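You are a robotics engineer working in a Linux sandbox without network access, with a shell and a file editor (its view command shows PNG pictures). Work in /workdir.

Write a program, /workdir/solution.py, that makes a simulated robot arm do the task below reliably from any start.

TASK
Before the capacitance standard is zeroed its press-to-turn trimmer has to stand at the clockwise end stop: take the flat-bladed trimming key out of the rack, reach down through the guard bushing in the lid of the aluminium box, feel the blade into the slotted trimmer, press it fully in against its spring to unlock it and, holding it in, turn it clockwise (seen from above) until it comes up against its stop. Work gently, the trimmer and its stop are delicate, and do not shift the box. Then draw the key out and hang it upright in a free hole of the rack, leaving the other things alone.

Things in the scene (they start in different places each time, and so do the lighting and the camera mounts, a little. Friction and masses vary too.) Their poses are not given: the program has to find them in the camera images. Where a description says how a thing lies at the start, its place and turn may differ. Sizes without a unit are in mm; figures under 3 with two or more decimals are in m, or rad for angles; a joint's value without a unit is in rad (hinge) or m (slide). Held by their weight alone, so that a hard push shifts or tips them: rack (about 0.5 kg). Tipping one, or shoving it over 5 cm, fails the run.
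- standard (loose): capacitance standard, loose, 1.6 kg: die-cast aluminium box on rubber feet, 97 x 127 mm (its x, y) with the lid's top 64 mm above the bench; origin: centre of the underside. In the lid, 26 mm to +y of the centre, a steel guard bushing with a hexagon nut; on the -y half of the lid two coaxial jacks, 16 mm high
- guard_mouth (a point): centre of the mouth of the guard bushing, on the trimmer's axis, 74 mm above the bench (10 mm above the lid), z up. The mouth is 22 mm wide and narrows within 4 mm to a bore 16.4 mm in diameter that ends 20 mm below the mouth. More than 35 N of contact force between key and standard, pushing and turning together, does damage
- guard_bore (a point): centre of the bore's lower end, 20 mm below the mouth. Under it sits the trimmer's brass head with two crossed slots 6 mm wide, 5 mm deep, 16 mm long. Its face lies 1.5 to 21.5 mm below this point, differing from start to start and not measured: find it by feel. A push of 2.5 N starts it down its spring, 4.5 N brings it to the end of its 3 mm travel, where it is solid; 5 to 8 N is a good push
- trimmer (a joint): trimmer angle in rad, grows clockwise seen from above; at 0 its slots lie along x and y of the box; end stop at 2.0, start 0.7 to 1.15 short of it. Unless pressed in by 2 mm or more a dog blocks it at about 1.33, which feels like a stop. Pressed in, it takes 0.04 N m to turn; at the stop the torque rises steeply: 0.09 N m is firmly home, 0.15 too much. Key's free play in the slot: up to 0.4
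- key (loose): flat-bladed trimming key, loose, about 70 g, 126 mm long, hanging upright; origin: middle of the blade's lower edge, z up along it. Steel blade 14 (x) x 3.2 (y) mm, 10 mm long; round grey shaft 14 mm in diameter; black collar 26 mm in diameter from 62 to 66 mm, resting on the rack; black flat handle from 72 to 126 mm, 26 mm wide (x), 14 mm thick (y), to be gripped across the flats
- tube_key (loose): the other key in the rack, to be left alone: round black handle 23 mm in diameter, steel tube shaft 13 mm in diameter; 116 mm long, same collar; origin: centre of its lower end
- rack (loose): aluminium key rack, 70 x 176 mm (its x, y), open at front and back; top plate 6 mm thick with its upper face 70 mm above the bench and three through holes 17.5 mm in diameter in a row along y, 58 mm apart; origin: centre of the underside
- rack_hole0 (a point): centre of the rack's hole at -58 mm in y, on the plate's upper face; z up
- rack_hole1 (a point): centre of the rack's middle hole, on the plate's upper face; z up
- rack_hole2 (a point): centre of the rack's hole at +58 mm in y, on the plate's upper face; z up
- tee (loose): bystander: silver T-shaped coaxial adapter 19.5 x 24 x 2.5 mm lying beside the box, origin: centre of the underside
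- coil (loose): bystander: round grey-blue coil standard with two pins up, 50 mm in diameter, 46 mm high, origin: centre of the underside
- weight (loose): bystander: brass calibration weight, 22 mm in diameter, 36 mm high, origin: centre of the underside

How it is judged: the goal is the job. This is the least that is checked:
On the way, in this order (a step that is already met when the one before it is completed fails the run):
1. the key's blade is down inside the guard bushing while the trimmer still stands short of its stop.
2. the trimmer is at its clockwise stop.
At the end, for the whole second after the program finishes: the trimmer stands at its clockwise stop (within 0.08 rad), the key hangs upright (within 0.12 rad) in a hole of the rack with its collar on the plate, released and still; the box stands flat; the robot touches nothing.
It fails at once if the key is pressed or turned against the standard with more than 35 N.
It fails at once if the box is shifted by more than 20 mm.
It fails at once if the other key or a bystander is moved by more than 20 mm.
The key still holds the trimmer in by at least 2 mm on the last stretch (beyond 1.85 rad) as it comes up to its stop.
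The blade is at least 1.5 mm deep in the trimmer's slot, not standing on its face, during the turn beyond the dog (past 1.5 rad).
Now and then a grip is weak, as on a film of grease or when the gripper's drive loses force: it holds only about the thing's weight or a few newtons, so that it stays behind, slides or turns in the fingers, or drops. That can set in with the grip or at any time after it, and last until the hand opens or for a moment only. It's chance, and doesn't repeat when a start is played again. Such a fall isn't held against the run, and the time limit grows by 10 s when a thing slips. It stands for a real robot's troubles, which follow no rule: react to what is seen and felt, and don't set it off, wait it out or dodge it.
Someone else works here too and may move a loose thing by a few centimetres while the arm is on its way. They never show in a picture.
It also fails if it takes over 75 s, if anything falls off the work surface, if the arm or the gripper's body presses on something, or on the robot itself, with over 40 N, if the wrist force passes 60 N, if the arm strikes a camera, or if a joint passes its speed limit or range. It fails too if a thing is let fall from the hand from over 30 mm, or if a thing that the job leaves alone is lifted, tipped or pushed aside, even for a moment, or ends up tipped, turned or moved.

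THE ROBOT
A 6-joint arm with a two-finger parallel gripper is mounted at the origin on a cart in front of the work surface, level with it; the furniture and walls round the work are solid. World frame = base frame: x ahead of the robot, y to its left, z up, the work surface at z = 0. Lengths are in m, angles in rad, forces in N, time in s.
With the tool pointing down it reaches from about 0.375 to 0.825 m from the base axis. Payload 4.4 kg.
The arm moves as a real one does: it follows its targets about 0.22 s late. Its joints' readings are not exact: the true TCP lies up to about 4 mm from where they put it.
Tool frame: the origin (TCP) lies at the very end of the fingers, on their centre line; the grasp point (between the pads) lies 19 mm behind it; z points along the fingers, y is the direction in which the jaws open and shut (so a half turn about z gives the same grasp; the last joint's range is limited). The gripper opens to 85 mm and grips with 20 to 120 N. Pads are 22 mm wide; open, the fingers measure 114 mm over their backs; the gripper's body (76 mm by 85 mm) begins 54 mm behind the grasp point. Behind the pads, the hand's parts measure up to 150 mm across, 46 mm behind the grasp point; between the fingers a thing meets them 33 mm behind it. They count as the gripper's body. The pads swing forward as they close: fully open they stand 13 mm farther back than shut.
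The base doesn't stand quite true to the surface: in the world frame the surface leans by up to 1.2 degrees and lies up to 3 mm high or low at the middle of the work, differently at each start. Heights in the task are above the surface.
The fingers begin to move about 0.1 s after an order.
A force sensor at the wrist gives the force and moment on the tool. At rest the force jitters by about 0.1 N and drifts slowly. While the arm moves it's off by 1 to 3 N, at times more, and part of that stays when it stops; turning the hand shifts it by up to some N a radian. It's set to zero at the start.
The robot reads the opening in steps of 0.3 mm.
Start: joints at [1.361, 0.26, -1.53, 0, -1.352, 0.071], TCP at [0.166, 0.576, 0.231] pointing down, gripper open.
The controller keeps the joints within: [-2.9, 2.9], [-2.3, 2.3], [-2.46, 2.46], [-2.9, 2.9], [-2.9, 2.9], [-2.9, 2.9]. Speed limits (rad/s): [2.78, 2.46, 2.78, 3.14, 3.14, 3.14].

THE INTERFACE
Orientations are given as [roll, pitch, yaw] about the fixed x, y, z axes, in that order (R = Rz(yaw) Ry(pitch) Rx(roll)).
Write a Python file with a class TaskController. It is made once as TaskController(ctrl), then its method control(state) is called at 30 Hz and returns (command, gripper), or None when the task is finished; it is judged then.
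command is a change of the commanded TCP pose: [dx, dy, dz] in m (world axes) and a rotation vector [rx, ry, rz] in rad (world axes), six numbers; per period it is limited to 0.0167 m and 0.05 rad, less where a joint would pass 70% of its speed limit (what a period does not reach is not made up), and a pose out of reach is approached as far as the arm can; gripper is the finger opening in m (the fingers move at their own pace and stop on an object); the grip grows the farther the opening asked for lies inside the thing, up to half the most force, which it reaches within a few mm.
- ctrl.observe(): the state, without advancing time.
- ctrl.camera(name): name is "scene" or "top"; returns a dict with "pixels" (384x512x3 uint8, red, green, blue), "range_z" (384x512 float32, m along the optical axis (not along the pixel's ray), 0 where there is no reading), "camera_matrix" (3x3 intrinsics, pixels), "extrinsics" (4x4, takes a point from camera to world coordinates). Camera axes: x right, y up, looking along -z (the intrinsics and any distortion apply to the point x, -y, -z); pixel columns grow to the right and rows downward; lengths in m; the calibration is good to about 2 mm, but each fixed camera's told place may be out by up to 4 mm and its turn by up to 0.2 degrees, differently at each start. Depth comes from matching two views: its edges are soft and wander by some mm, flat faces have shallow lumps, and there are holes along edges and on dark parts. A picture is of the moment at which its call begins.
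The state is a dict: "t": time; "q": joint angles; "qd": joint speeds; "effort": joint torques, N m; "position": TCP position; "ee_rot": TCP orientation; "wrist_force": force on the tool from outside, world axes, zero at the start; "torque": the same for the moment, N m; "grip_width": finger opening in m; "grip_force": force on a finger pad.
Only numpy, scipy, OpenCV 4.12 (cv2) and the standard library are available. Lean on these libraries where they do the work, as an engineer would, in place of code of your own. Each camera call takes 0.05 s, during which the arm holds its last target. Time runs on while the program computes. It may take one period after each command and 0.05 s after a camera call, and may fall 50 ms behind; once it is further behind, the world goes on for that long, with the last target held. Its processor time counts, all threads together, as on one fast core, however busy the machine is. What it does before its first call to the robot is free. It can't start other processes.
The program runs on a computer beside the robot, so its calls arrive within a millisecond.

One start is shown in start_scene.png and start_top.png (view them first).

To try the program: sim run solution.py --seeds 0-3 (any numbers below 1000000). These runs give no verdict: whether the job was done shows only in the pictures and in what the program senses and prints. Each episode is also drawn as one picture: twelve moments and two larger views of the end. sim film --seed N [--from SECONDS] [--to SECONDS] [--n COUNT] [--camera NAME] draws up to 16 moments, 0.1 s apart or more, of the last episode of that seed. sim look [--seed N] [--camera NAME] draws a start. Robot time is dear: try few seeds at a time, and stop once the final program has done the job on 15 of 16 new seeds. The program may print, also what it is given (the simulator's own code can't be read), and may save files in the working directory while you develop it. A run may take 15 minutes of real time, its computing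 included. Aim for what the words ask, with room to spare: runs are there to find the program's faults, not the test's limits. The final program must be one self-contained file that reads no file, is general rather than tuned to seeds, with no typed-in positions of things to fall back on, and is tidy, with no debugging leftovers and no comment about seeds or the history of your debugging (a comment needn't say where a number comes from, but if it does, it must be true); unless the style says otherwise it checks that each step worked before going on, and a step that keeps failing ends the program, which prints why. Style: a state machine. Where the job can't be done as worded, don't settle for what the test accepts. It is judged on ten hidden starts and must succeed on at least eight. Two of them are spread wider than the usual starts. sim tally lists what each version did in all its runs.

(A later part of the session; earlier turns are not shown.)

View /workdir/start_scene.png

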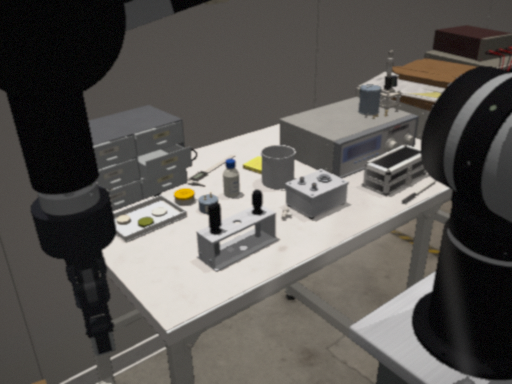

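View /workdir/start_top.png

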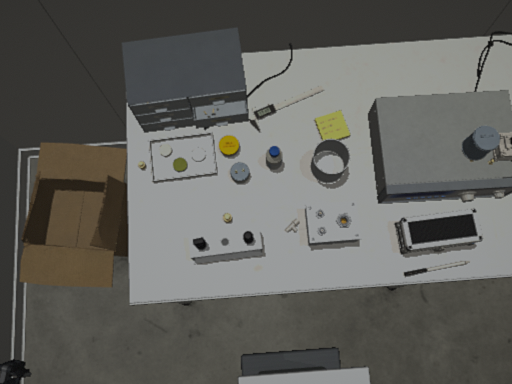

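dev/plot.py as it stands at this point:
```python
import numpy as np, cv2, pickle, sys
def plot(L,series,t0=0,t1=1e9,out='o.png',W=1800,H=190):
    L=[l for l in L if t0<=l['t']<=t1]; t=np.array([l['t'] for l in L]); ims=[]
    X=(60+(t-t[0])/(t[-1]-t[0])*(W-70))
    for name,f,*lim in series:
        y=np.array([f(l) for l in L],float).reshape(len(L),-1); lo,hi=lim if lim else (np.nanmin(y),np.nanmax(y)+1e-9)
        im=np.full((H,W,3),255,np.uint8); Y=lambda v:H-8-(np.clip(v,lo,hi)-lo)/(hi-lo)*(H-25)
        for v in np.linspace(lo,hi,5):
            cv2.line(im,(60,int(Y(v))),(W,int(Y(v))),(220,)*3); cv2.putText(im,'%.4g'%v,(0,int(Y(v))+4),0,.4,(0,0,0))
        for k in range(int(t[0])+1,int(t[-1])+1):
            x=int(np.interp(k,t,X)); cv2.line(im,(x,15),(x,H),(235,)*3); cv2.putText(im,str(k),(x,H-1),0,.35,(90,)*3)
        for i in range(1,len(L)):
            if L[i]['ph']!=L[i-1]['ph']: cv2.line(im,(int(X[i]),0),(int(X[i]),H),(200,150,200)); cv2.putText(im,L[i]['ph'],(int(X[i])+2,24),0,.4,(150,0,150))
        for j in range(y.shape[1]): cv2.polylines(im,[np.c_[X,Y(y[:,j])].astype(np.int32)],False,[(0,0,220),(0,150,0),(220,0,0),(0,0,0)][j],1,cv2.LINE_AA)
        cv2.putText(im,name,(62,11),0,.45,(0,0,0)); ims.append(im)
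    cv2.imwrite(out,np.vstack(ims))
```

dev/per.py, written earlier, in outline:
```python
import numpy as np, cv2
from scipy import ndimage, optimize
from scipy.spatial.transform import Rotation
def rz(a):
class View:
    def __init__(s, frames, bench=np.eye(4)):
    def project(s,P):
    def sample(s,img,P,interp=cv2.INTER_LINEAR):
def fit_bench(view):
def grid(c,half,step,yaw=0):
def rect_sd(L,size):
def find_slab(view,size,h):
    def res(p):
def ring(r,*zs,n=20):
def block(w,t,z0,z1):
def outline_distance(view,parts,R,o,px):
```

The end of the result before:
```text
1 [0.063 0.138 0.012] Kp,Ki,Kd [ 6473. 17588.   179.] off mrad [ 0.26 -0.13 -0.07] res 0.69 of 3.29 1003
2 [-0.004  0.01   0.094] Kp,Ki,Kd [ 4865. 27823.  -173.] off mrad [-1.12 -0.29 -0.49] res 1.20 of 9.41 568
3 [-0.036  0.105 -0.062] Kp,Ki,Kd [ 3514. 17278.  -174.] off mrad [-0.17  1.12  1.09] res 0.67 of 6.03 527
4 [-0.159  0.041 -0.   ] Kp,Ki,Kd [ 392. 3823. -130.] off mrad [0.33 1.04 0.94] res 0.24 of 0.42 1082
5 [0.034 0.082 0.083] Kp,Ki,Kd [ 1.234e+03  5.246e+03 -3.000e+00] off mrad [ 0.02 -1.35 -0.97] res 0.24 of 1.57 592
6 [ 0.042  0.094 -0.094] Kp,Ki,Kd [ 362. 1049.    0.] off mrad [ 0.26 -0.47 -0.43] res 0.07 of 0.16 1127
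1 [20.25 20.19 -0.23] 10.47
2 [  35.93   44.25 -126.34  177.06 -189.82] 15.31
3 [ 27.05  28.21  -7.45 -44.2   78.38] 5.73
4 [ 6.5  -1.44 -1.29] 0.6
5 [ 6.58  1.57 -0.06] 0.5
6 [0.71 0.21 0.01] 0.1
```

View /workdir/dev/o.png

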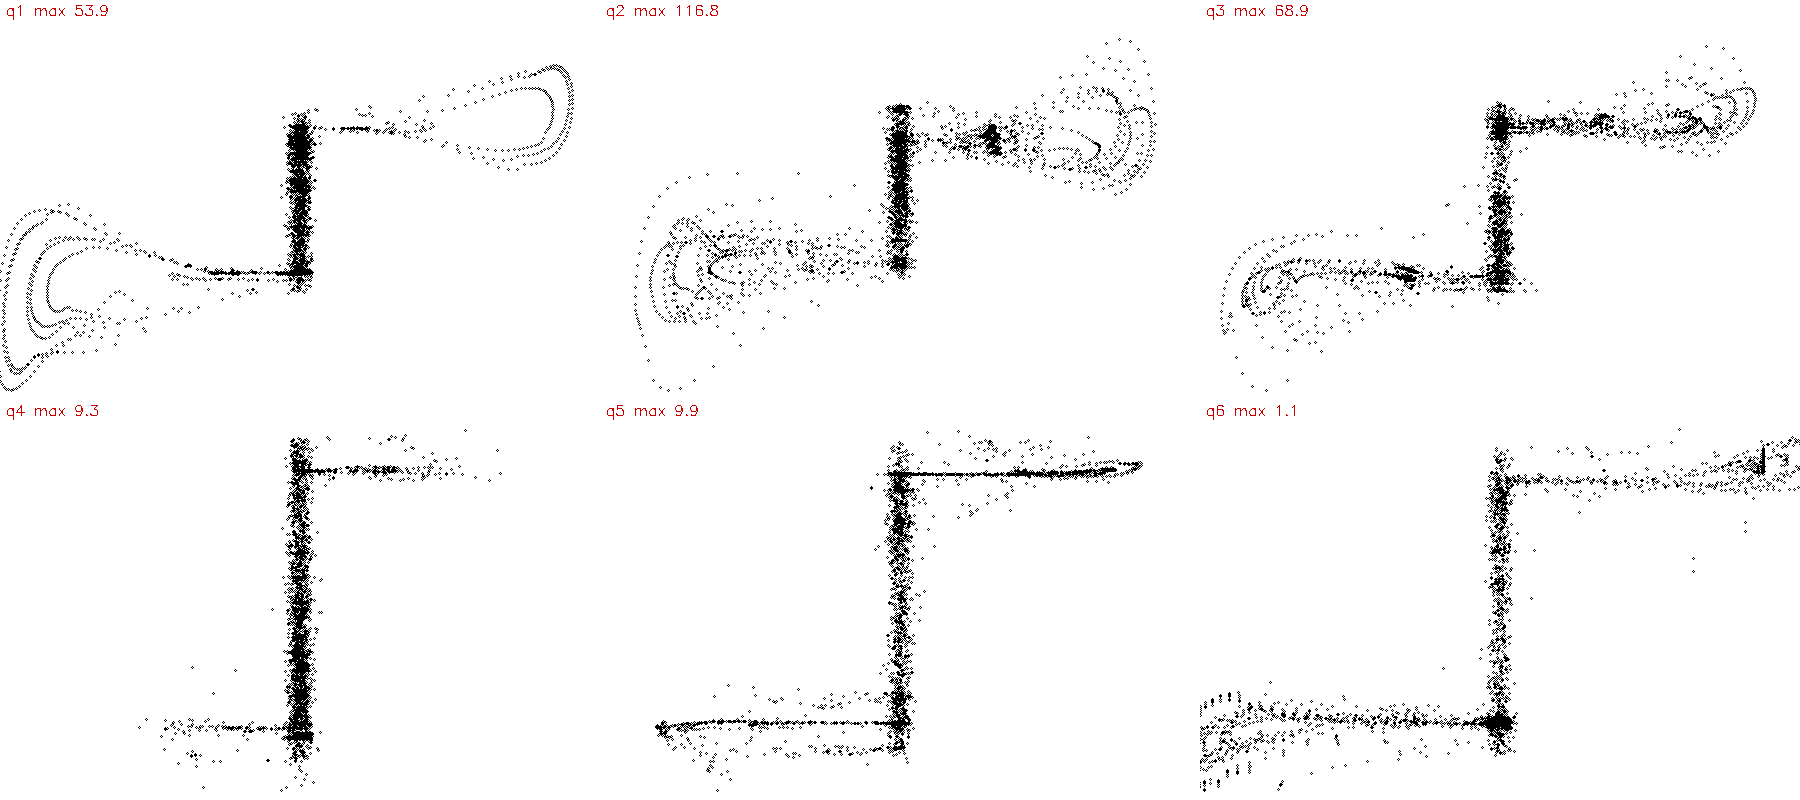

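```bash
cd /workdir/dev; cat > id3.py <<'E'
from plot import *
Ls=pickle.load(open('logs/j.pkl','rb'))
L=Ls[1]
plot(L,[('F',lambda l:np.r_[l['wrist_force'],np.linalg.norm(l['wrist_force'])],-8,12)]+sum(([(f'e{j+1} mrad',lambda l,j=j:(l['qc'][j]-l['q'][j])*1e3,-6,6),(f'u{j+1}',lambda l,j=j:l['effort'][j])] for j in(1,2,4)),[]),19,35,H=170)
from per import *
rows=[]
for n in('e1_30945','e1_70834','e1_53554'):
    D=pickle.load(open(f'logs/{n}.pkl','rb')); row=[]
    for p in D['pics']:
        v=View([p['scene']],D['B']); u,w=v.project(p['act'][:3]+[0,0,-.03]).round().astype(int)
        row.append(cv2.resize(p['scene']['pixels'][w-45:w+45,u-25:u+25,::-1],None,fx=4,fy=4,interpolation=0))
    rows.append(np.hstack(row))
    L=D['log']
    for l in L[::6]:
        if l['ph']=='ins' and n=='e1_53554' and l['t']>17.5: print(round(l['t'],2),l['act'].round(4),l['wrist_force'].round(1),l['torque'].round(2))
cv2.imwrite('o2.png',np.vstack(rows))
E
python3 id3.py
```

View /workdir/dev/o.png

View /workdir/dev/o2.png

```text
17.52 [0.5213 0.0203 0.1606 1.5413] [-0.1  0.1 -1. ] [-0.01  0.01 -0.  ]
17.73 [0.5213 0.0202 0.159  1.5412] [-0.  -0.1 -1. ] [0.01 0.01 0.02]
17.93 [0.5213 0.0199 0.1575 1.5416] [-0.6  1.2 -0.6] [ 0.37  0.1  -0.  ]
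18.12 [0.5213 0.0198 0.1559 1.5416] [-0.4  2.  -0.3] [ 0.51  0.15 -0.  ]
18.32 [0.5213 0.0198 0.1543 1.5415] [-0.1  2.3 -0.1] [0.62 0.13 0.01]
18.52 [0.5212 0.0198 0.1541 1.5421] [-0.4  2.5 -0.6] [0.61 0.14 0.01]
18.73 [0.5212 0.0198 0.1541 1.5422] [-0.4  2.4 -0.3] [0.62 0.13 0.  ]
18.93 [0.5212 0.0198 0.1541 1.5422] [-0.4  2.3 -0.4] [0.63 0.13 0.01]
```

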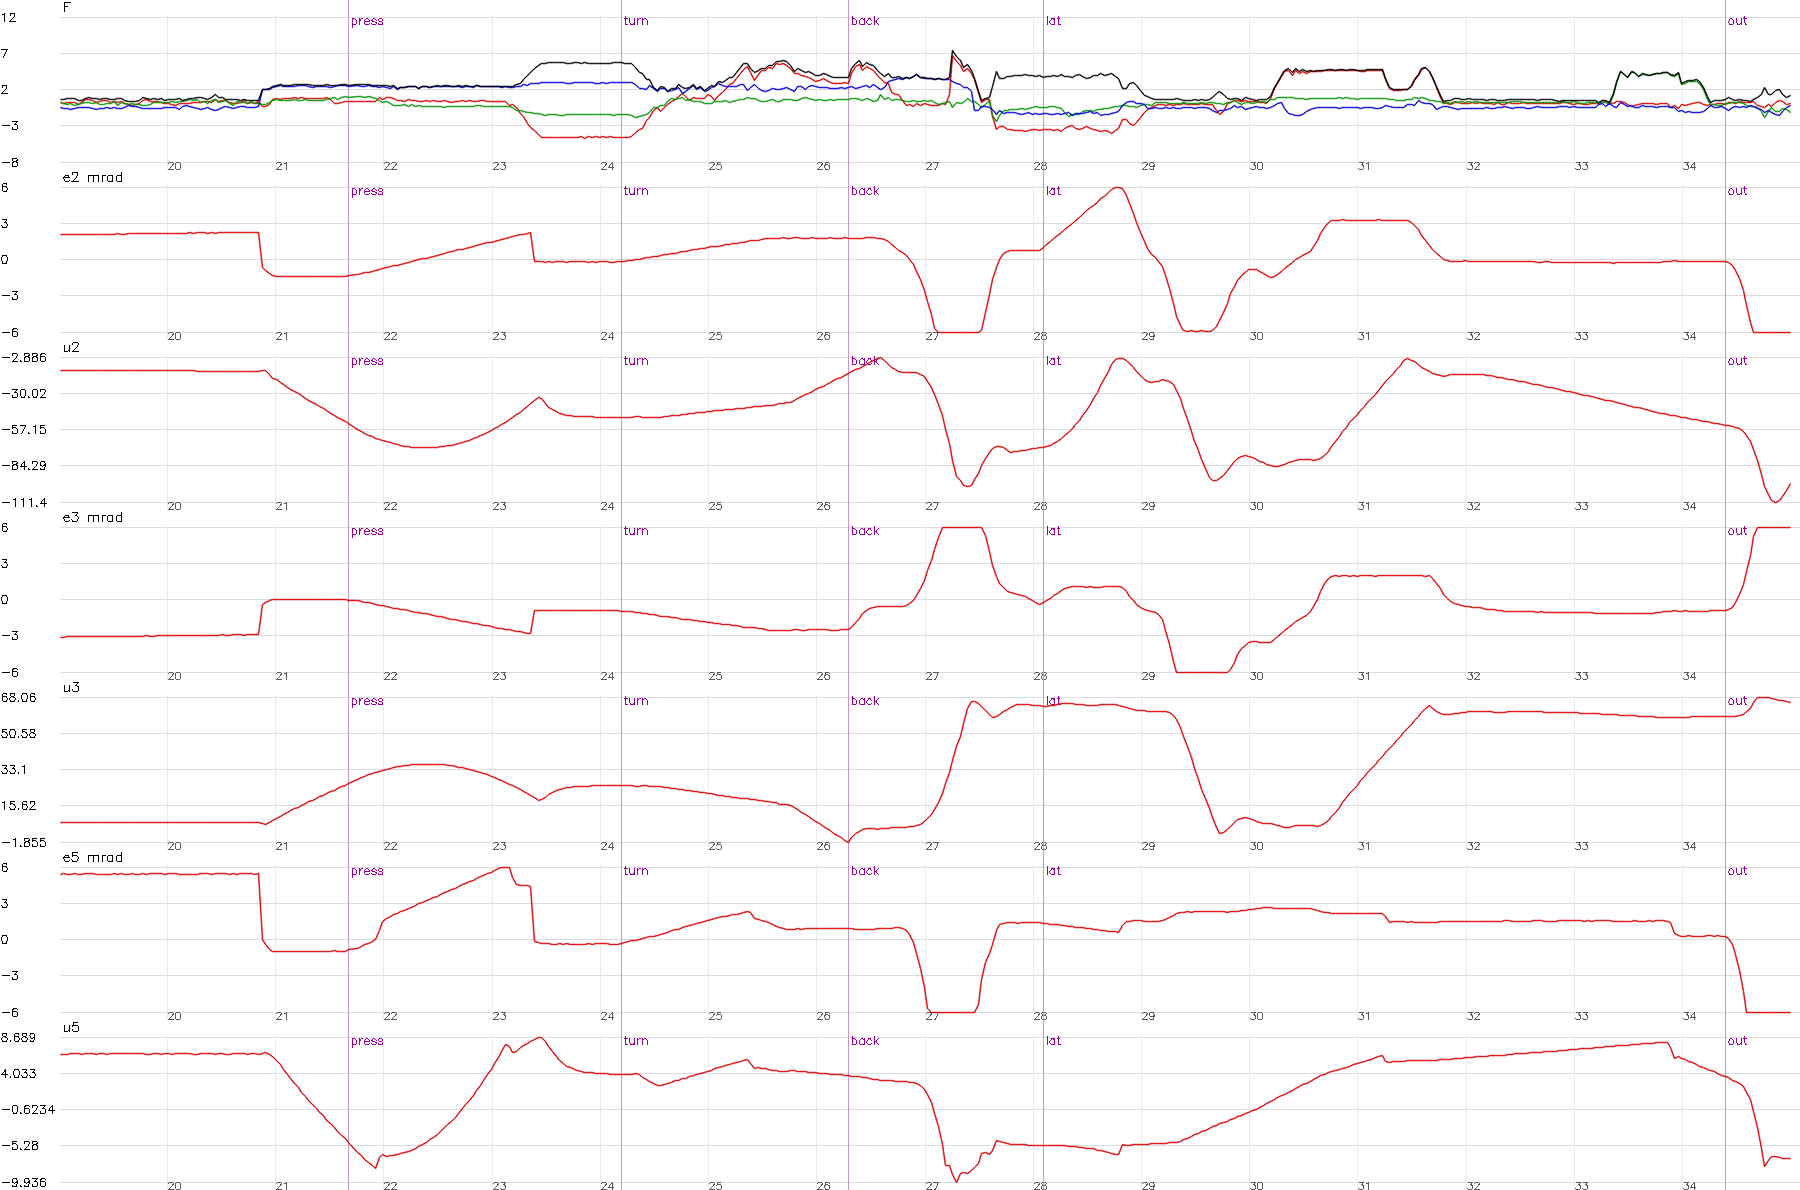

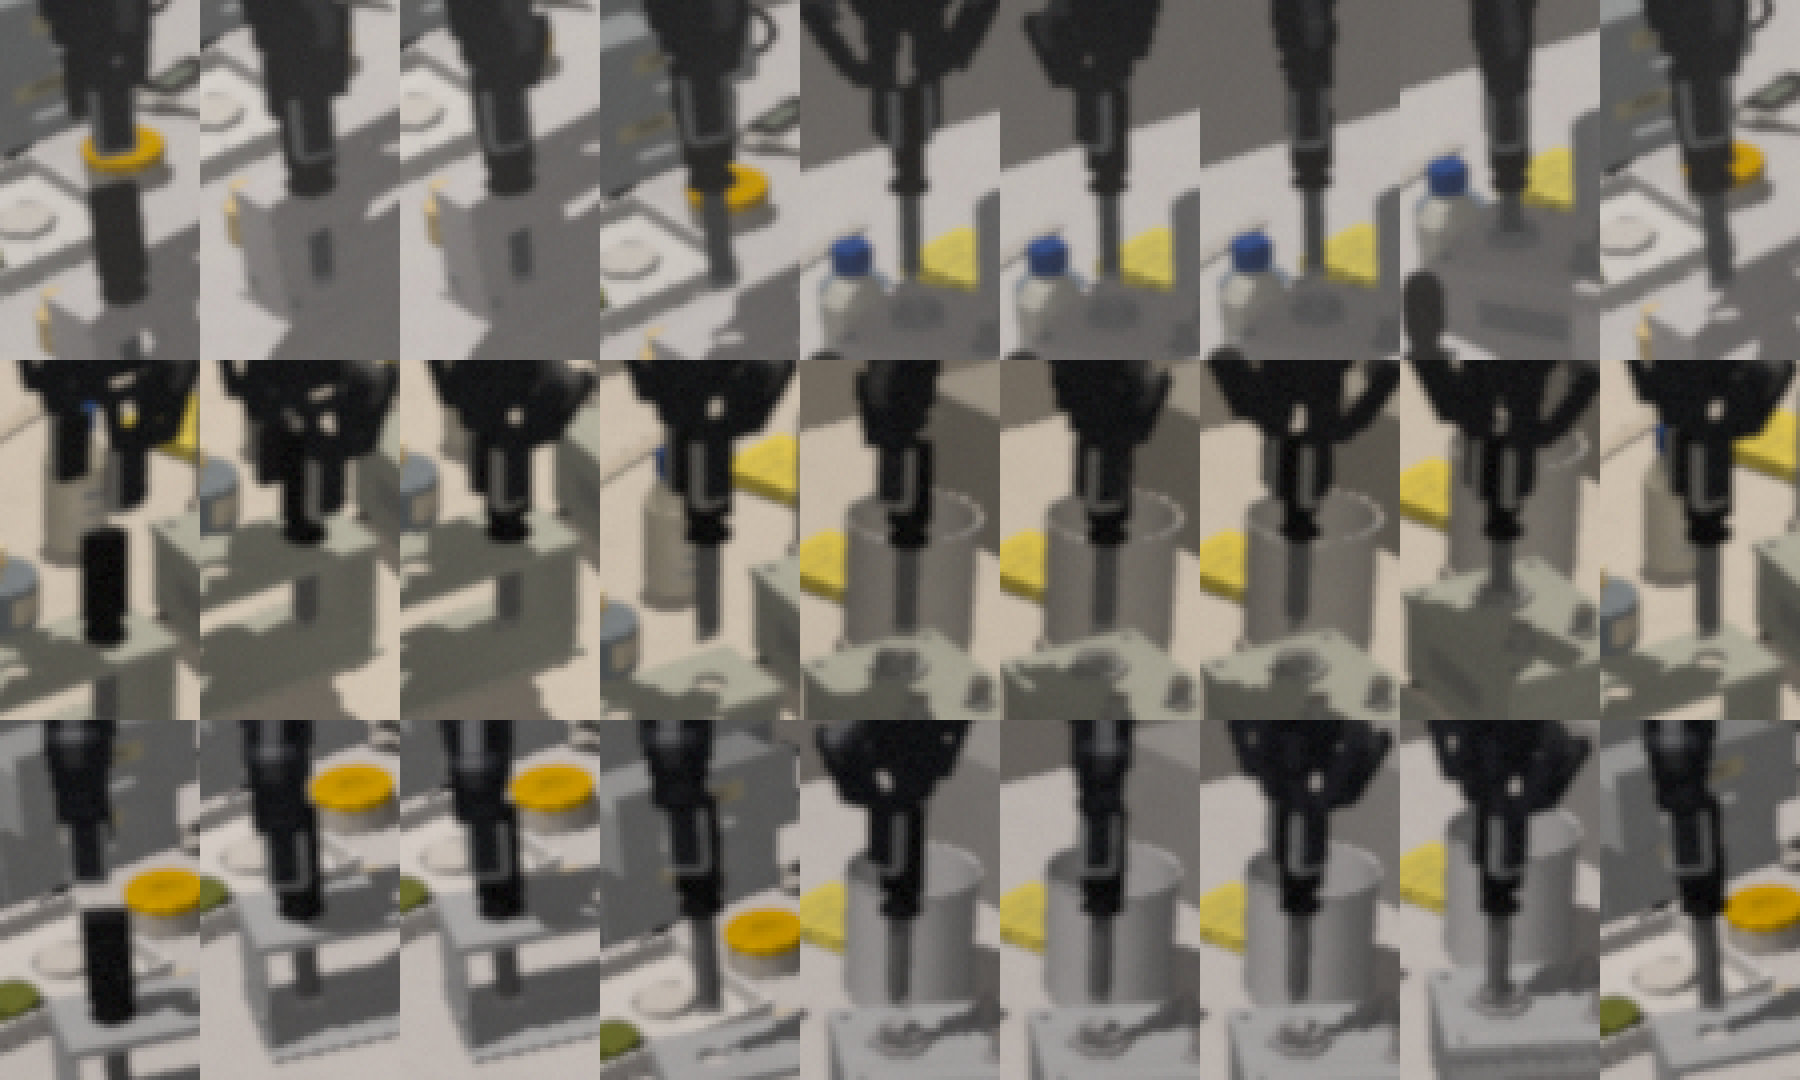

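```bash
cd /workdir/dev; cat > id4.py <<'E'
from plot import *
from scipy import signal
Ls=pickle.load(open('logs/j.pkl','rb'))
A=lambda L,k:np.array([l[k] for l in L])
def ref(t,qc,d,a,b):
    T=np.arange(t[0],t[-1]+.01,.002); x=qc[np.clip(np.searchsorted(t,T,side='right')-1,0,None)]-qc[0]
    for tau in(a,b):
        k=1-np.exp(-.002/abs(tau)); x=signal.lfilter([k],[1,k-1],x)
    return np.interp(t-d,T,x)+qc[0]
L=Ls[1];t=A(L,'t')
R=np.array([ref(t,A(L,'qc')[:,j],.04,.083,.083) for j in range(6)]).T
for l,r in zip(L,R): l['r']=r
plot(L,[('act-cmd xy',lambda l:(l['act']-l['cmd'])[:2]*1e3,-6,6),('z',lambda l:[l['cmd'][2],l['act'][2]]),('e 2,3,5',lambda l:((l['r']-l['q'])*1e3)[[1,2,4]],-20,20),('u2 u3',lambda l:l['effort'][1:3]),('u5',lambda l:l['effort'][4]),('qd 2 3 5 6',lambda l:l['qd'][[1,2,4,5]],-.3,.3),('Txy',lambda l:l['torque'][:2],-.3,.3),('F',lambda l:l['wrist_force'],-3,3)],3,17,H=180)
E
python3 id4.py
```

View /workdir/dev/o.png

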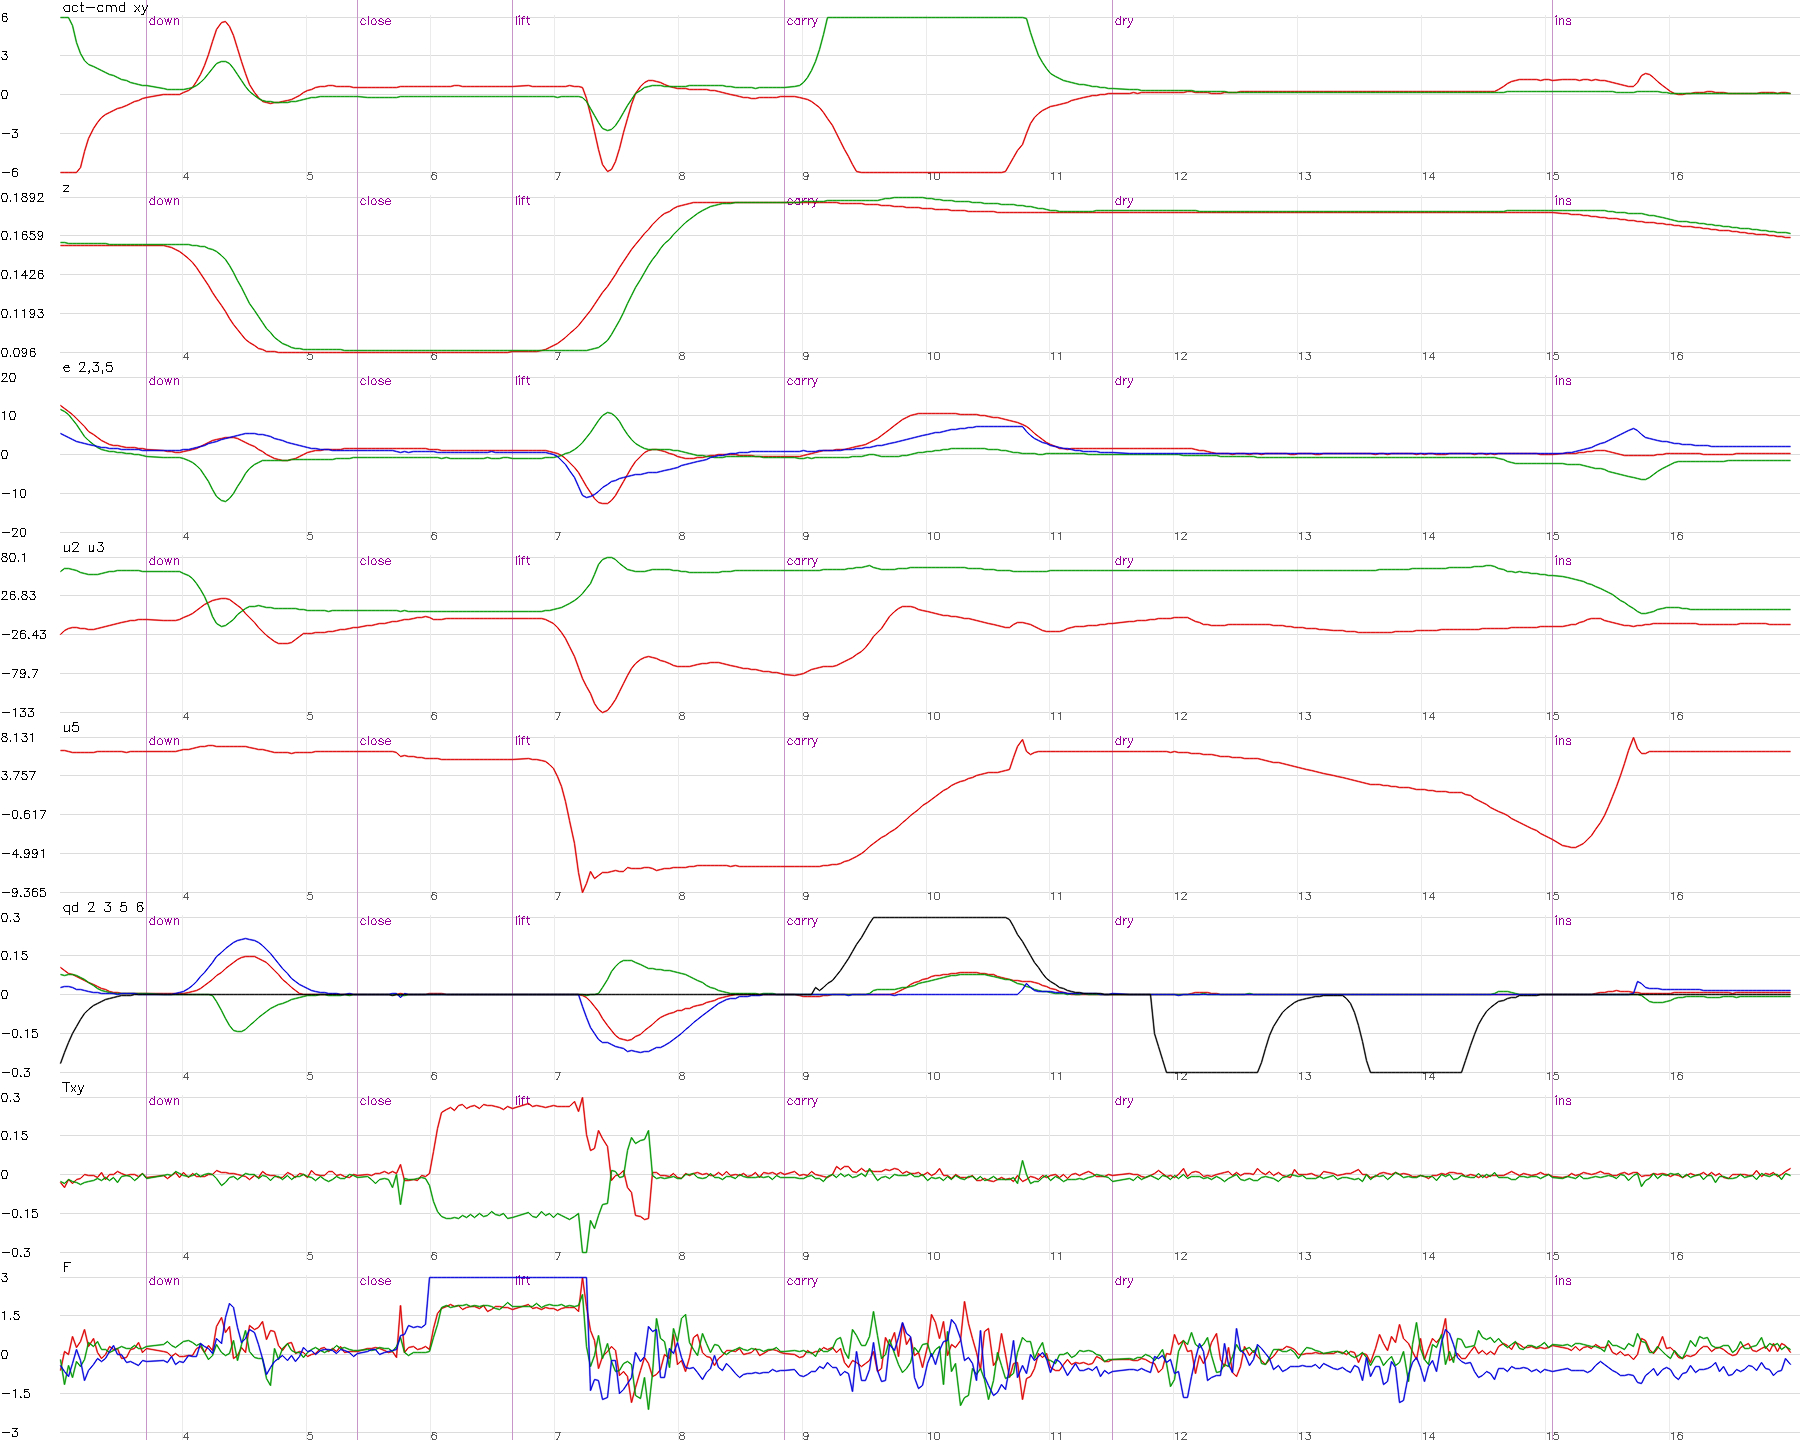

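```bash
cd /workdir/dev; cat > id5.py <<'E'
from plot import *
Ls=pickle.load(open('logs/j.pkl','rb'))
A=lambda L,k:np.array([l[k] for l in L])
for L in Ls:
    t=A(L,'t');q=A(L,'q');v=A(L,'qd');u=A(L,'effort');F=np.linalg.norm(A(L,'wrist_force'),axis=1)
    from scipy.ndimage import gaussian_filter1d as gf
    acc=np.gradient(gf(v,1.5,axis=0),t,axis=0); calm=(abs(acc[:,:3]).max(1)<.12)&(F<3.5)&(t>1.2)
    s2,s3=np.sin(q[:,1]),np.sin(q[:,1]-q[:,2]); out=[]
    print('start',u[0].round(1), 'q2 range',q[:,1].min().round(2),q[:,1].max().round(2))
    for j in range(6):
        m=calm&(abs(v[:,j])>.005)&(abs(v[:,j])<.3)
        G={1:np.c_[s2],2:np.c_[s3]}.get(j,np.ones((len(t),1))); y=u[:,j]+(47.6*s3 if j==1 else 0)
        X=np.c_[np.sign(v[:,j]),v[:,j],G]; 
        if m.sum()>5:
            c=np.linalg.lstsq(X[m],y[m],rcond=None)[0]; print('  ',j+1,c.round(1),(X@c-y)[m].std().round(2),m.sum())
    print('   qd noise',v[(t>5.2)&(t<5.6)].std(0).round(4),'u noise',np.diff(u[(t>6.2)&(t<6.6)],axis=0).std(0).round(2))
import glob
for f in sorted(glob.glob('../data/*.pkl'))[:8]: print(pickle.load(open(f,'rb'))['state']['effort'].round(1))
E
python3 id5.py
```

```text
start [  0.  -57.1  46.5  -1.3  -0.    0. ] q2 range 0.13 0.42
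   1 [20.4 68.3 -0.8] 1.36 48
   2 [ 35.6  19.6 -54.4] 2.85 240
   3 [27.2 17.1 37.9] 0.93 255
   4 [ 5.8 36.3 -1.7] 1.13 16
   5 [6.3 3.9 0.1] 0.25 234
   6 [0.7 0.3 0. ] 0.08 82
   qd noise [0.0006 0.0005 0.001  0.0006 0.0009 0.0004] u noise [0.02 0.02 0.03 0.02 0.02 0.02]
start [ -1.  -56.1  46.7  -1.4   0.    0. ] q2 range 0.0 0.26
   1 [20.7 18.6 -0.6] 1.35 42
   2 [31.5 83.7 -4.6] 3.12 212
   3 [26.7 29.6 37.7] 0.81 200
   4 [ 6.3  2.9 -1.5] 0.55 12
   5 [5.8 8.9 0.5] 0.87 190
   6 [0.7 0.3 0. ] 0.07 91
   qd noise [0.0002 0.0005 0.0013 0.0007 0.0015 0.0006] u noise [0.03 0.02 0.02 0.02 0.02 0.02]
start [  0.3 -57.4  46.4  -1.3  -0.1  -0. ] q2 range 0.08 0.42
   1 [  11.2 -267.1  -11.2] 0.25 14
   2 [ 39.7 -33.4 -47.9] 4.24 113
   3 [26.1 27.7 36.9] 0.72 107
   4 [  6.9 -17.9  -1.4] 0.64 7
   5 [ 6.5  0.7 -0. ] 0.15 115
   6 [0.7 0.3 0. ] 0.09 53
   qd noise [0.0003 0.0014 0.0009 0.0008 0.0008 0.0008] u noise [0.03 0.05 0.03 0.01 0.03 0.02]
[  0.  -57.1  46.5  -1.3  -0.    0. ]
[ -1.  -56.1  46.7  -1.4   0.    0. ]
[ -0.8 -56.8  46.6  -1.3   0.    0. ]
[  0.4 -56.1  46.7  -1.3   0.   -0. ]
[  0.7 -56.   46.7  -1.3  -0.    0. ]
[ -0.7 -72.8  46.6  -1.3  -0.1  -0. ]
[  0.3 -57.4  46.4  -1.3  -0.1  -0. ]
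[  1.2 -57.1  46.5  -1.2  -0.   -0. ]
```

```bash
cd /workdir/dev; cat > id6.py <<'E'
from plot import *
from scipy.ndimage import gaussian_filter1d as gf
Ls=pickle.load(open('logs/j.pkl','rb'))
A=lambda L,k:np.array([l[k] for l in L])
Q=[];V=[];U=[];C=[]
for L in Ls:
    t=A(L,'t');q=A(L,'q');v=A(L,'qd');u=A(L,'effort');F=np.linalg.norm(A(L,'wrist_force'),axis=1)
    acc=np.gradient(gf(v,1.,axis=0),t,axis=0); calm=(abs(acc[:,:3]).max(1)<.06)&(F<3.5)&(t>1.2)
    Q.append(q[calm]);V.append(v[calm]);U.append(u[calm])
q,v,u=map(np.vstack,(Q,V,U))
s2,s3=np.sin(q[:,1]),np.sin(q[:,1]-q[:,2])
for j,G in((1,np.c_[s2,s3]),(1,np.c_[s2,s3,np.cos(q[:,1]-q[:,2])]),(2,np.c_[s3]),(2,np.c_[s3,np.cos(q[:,1]-q[:,2])])):
    m=abs(v[:,j])>.005;X=np.c_[np.sign(v[:,j]),v[:,j],G]
    for _ in range(3):
        c=np.linalg.lstsq(X[m],u[m,j],rcond=None)[0]; r=X@c-u[:,j]; m&=abs(r)<2.5*r[m].std()
    print(j+1,c.round(1),r[m].std().round(2),m.sum(),(v[m,j]<0).sum())
E
python3 id6.py
```

```text
2 [ 34.6  50.8 -77.1 -37.1] 0.62 408 8
2 [ 34.6  38.6 -75.7 -40.4  -7.8] 0.57 405 5
3 [26.9 32.3 37.7] 0.15 392 380
3 [27.  28.6 36.8 -2.6] 0.11 389 378
```

```bash
cd /workdir/dev; cat > t4.py <<'E'
from per import *
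import pickle,time
def sight_key(view, tip, bare=.052):
    ray=tip+[0,0,.05]-view.T[:3,3]
    side=np.cross(ray,[0,0,1]); side/=np.linalg.norm(side); slope=-ray[2]/np.hypot(*ray[:2])
    step=.0005; n=int(bare/step)
    T=np.zeros((n+16,61,2),np.float32)
    T[:n-16,30-14,0]=-.3/(n-16); T[:n-16,30+14,0]=.3/(n-16)
    a=np.linspace(-np.pi/2,np.pi/2,31)
    for t in a:
        nn=np.array([slope*np.sin(t),-np.cos(t)]); T[int(round(n+4*(abs(t)>1.4)-26*slope*np.cos(t))),int(round(30+26*np.sin(t)))]+=.4/31*nn/np.linalg.norm(nn)
    s,z=np.meshgrid(np.arange(-.035,.0351,step),np.arange(-bare-.035,.035,step))
    img=np.log(view.rgb.max(-1)+15); best=(-1,)
    for lean in np.arange(-.15,.151,.015):
        up=np.array([0,0,1.])*np.cos(lean)+side*np.sin(lean); ac=side*np.cos(lean)-np.array([0,0,1.])*np.sin(lean)
        p=view.sample(img,tip+[0,0,.062]+s[...,None]*ac+z[...,None]*up,cv2.INTER_CUBIC); p=cv2.GaussianBlur(p,(0,0),1.2)
        gz,gs=np.gradient(p); g=np.dstack([gs,gz])/.03; g/=np.sqrt(1+(g*g).sum(-1,keepdims=True))
        r=cv2.matchTemplate(g,T,cv2.TM_CCORR); i,j=np.unravel_index(r.argmax(),r.shape)
        if r[i,j]>best[0]: best=(r[i,j],lean,s[0,j+30]*ac+(z[i+n,0]-.062)*up+[0,0,.062],p,(j+30,i+n))
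    return best,side
rows=[]
for nme in('e1_30945','e1_70834','e1_53554'):
    D=pickle.load(open(f'logs/{nme}.pkl','rb')); I=D['info']; row=[]
    ref=View(I['sc'],D['B']); x=I['x']; c=x[3]*ref.T[:3,0]+x[4]*ref.T[:3,1]-[x[0],x[1],0]
    ref.T[:3,3]-=c; ref.P-=c
    L=(ref.P-(I['br']-rz(I['a'])@[0,.026,0]))@rz(I['a']); m=(rect_sd(L,(.097,.127))<.006)&(ref.P[...,2]>.015)&(ref.P[...,2]<.085); m=ndimage.binary_erosion(m)
    z0=I['sc'][0]['range_z']; grasp=D['pics'][2]['act']
    for p in D['pics']:
        v=View([p['scene']],D['B']); v.T[:3,3]-=c
        tip=p['act'][:3]-grasp[:3]+I['k']-[0,0,.062]
        if p['ph'] in('app','down'): tip=I['k']-[0,0,.062]
        t=time.time(); b,side=sight_key(v,tip,.052 if tip[2]>.07 else max(.02,min(.052,tip[2]+.062-.076))); t=time.time()-t
        z=p['scene']['range_z']; gone=((z-z0>.02)&(z>0)&(z0>0))[m].mean()
        print(p['ph'],'score %.2f lean %.3f ds %.1f dz %.1f'%(b[0],b[1],b[2]@side*1e3,b[2][2]*1e3),'n.x %.2f'%(side@[np.cos(p['act'][3]),np.sin(p['act'][3]),0]),'gone %.3f'%gone,'t %.2f'%t)
        im=np.zeros((245,141,3),np.uint8); g=np.clip((b[3]-3)*100,0,255); im[:len(g)]=g[:245,:,None]; cv2.circle(im,tuple(map(int,b[4])),2,(0,0,255),-1); row.append(im[::-1])
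    rows.append(np.hstack(row)); print()
cv2.imwrite('o.png',np.vstack(rows))
cv2.imwrite('o2.png',np.vstack([np.hstack([p['top']['pixels'][60:340,60:460,::-1] for p in pickle.load(open(f'logs/{n}.pkl','rb'))['pics'] if p['top']]) for n in('e1_30945','e1_70834','e1_53554')]))
E
python3 t4.py
```

View /workdir/dev/o.png

View /workdir/dev/o2.png

```text
app score 0.58 lean 0.150 ds -12.4 dz 3.7 n.x -0.97 gone 0.014 t 0.42
down score 0.51 lean -0.150 ds 10.2 dz 14.5 n.x -0.97 gone 0.004 t 0.48
close score 0.50 lean -0.150 ds 11.2 dz 18.2 n.x -0.97 gone 0.008 t 0.40
lift score 0.86 lean -0.000 ds 0.0 dz 2.0 n.x -0.97 gone 0.004 t 0.50
carry score 0.88 lean -0.000 ds -2.5 dz -0.5 n.x -0.36 gone 0.013 t 0.52
dry score 0.88 lean -0.000 ds -1.0 dz 0.0 n.x -0.85 gone 0.000 t 0.49
dry score 0.88 lean -0.000 ds -0.5 dz 0.5 n.x -1.00 gone 0.003 t 0.50
ins score 0.78 lean 0.030 ds -2.3 dz 1.2 n.x -1.00 gone 0.003 t 0.42
out score 0.84 lean -0.015 ds 0.4 dz 1.5 n.x -0.97 gone 0.005 t 0.50

app score 0.75 lean -0.060 ds 2.5 dz 21.1 n.x -0.80 gone 0.003 t 0.41
down score 0.63 lean -0.150 ds 0.2 dz 27.1 n.x -0.80 gone 0.001 t 0.41
close score 0.63 lean -0.120 ds 7.1 dz 16.0 n.x -0.80 gone 0.000 t 0.42
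lift score 0.91 lean -0.015 ds 2.4 dz 0.5 n.x -0.80 gone 0.003 t 0.55
carry score 0.87 lean -0.000 ds 3.0 dz -3.0 n.x -0.97 gone 0.000 t 0.50
dry score 0.86 lean -0.000 ds 2.5 dz -0.5 n.x -0.91 gone 0.000 t 0.51
dry score 0.86 lean -0.000 ds -1.5 dz 1.5 n.x -0.48 gone 0.001 t 0.51
ins score 0.88 lean -0.015 ds -0.6 dz 1.3 n.x -0.48 gone 0.002 t 0.45
out score 0.91 lean -0.000 ds 2.0 dz 0.5 n.x -0.80 gone 0.001 t 0.51

app score 0.68 lean -0.045 ds 1.8 dz -21.5 n.x -1.00 gone 0.005 t 0.41
down score 0.68 lean -0.030 ds 1.0 dz -21.0 n.x -1.00 gone 0.000 t 0.42
close score 0.68 lean -0.135 ds 5.9 dz -22.5 n.x -1.00 gone 0.001 t 0.42
lift score 0.90 lean -0.000 ds 0.5 dz 2.0 n.x -1.00 gone 0.000 t 0.51
carry score 0.88 lean -0.000 ds -1.5 dz 0.0 n.x -0.81 gone 0.001 t 0.52
dry score 0.87 lean -0.015 ds 0.4 dz 2.0 n.x -1.00 gone 0.000 t 0.51
dry score 0.88 lean -0.000 ds -1.5 dz 2.5 n.x -0.78 gone 0.001 t 0.51
ins score 0.88 lean 0.015 ds -2.4 dz 3.1 n.x -0.78 gone 0.000 t 0.52
out score 0.89 lean -0.015 ds 0.9 dz 2.0 n.x -1.00 gone 0.000 t 0.51
```

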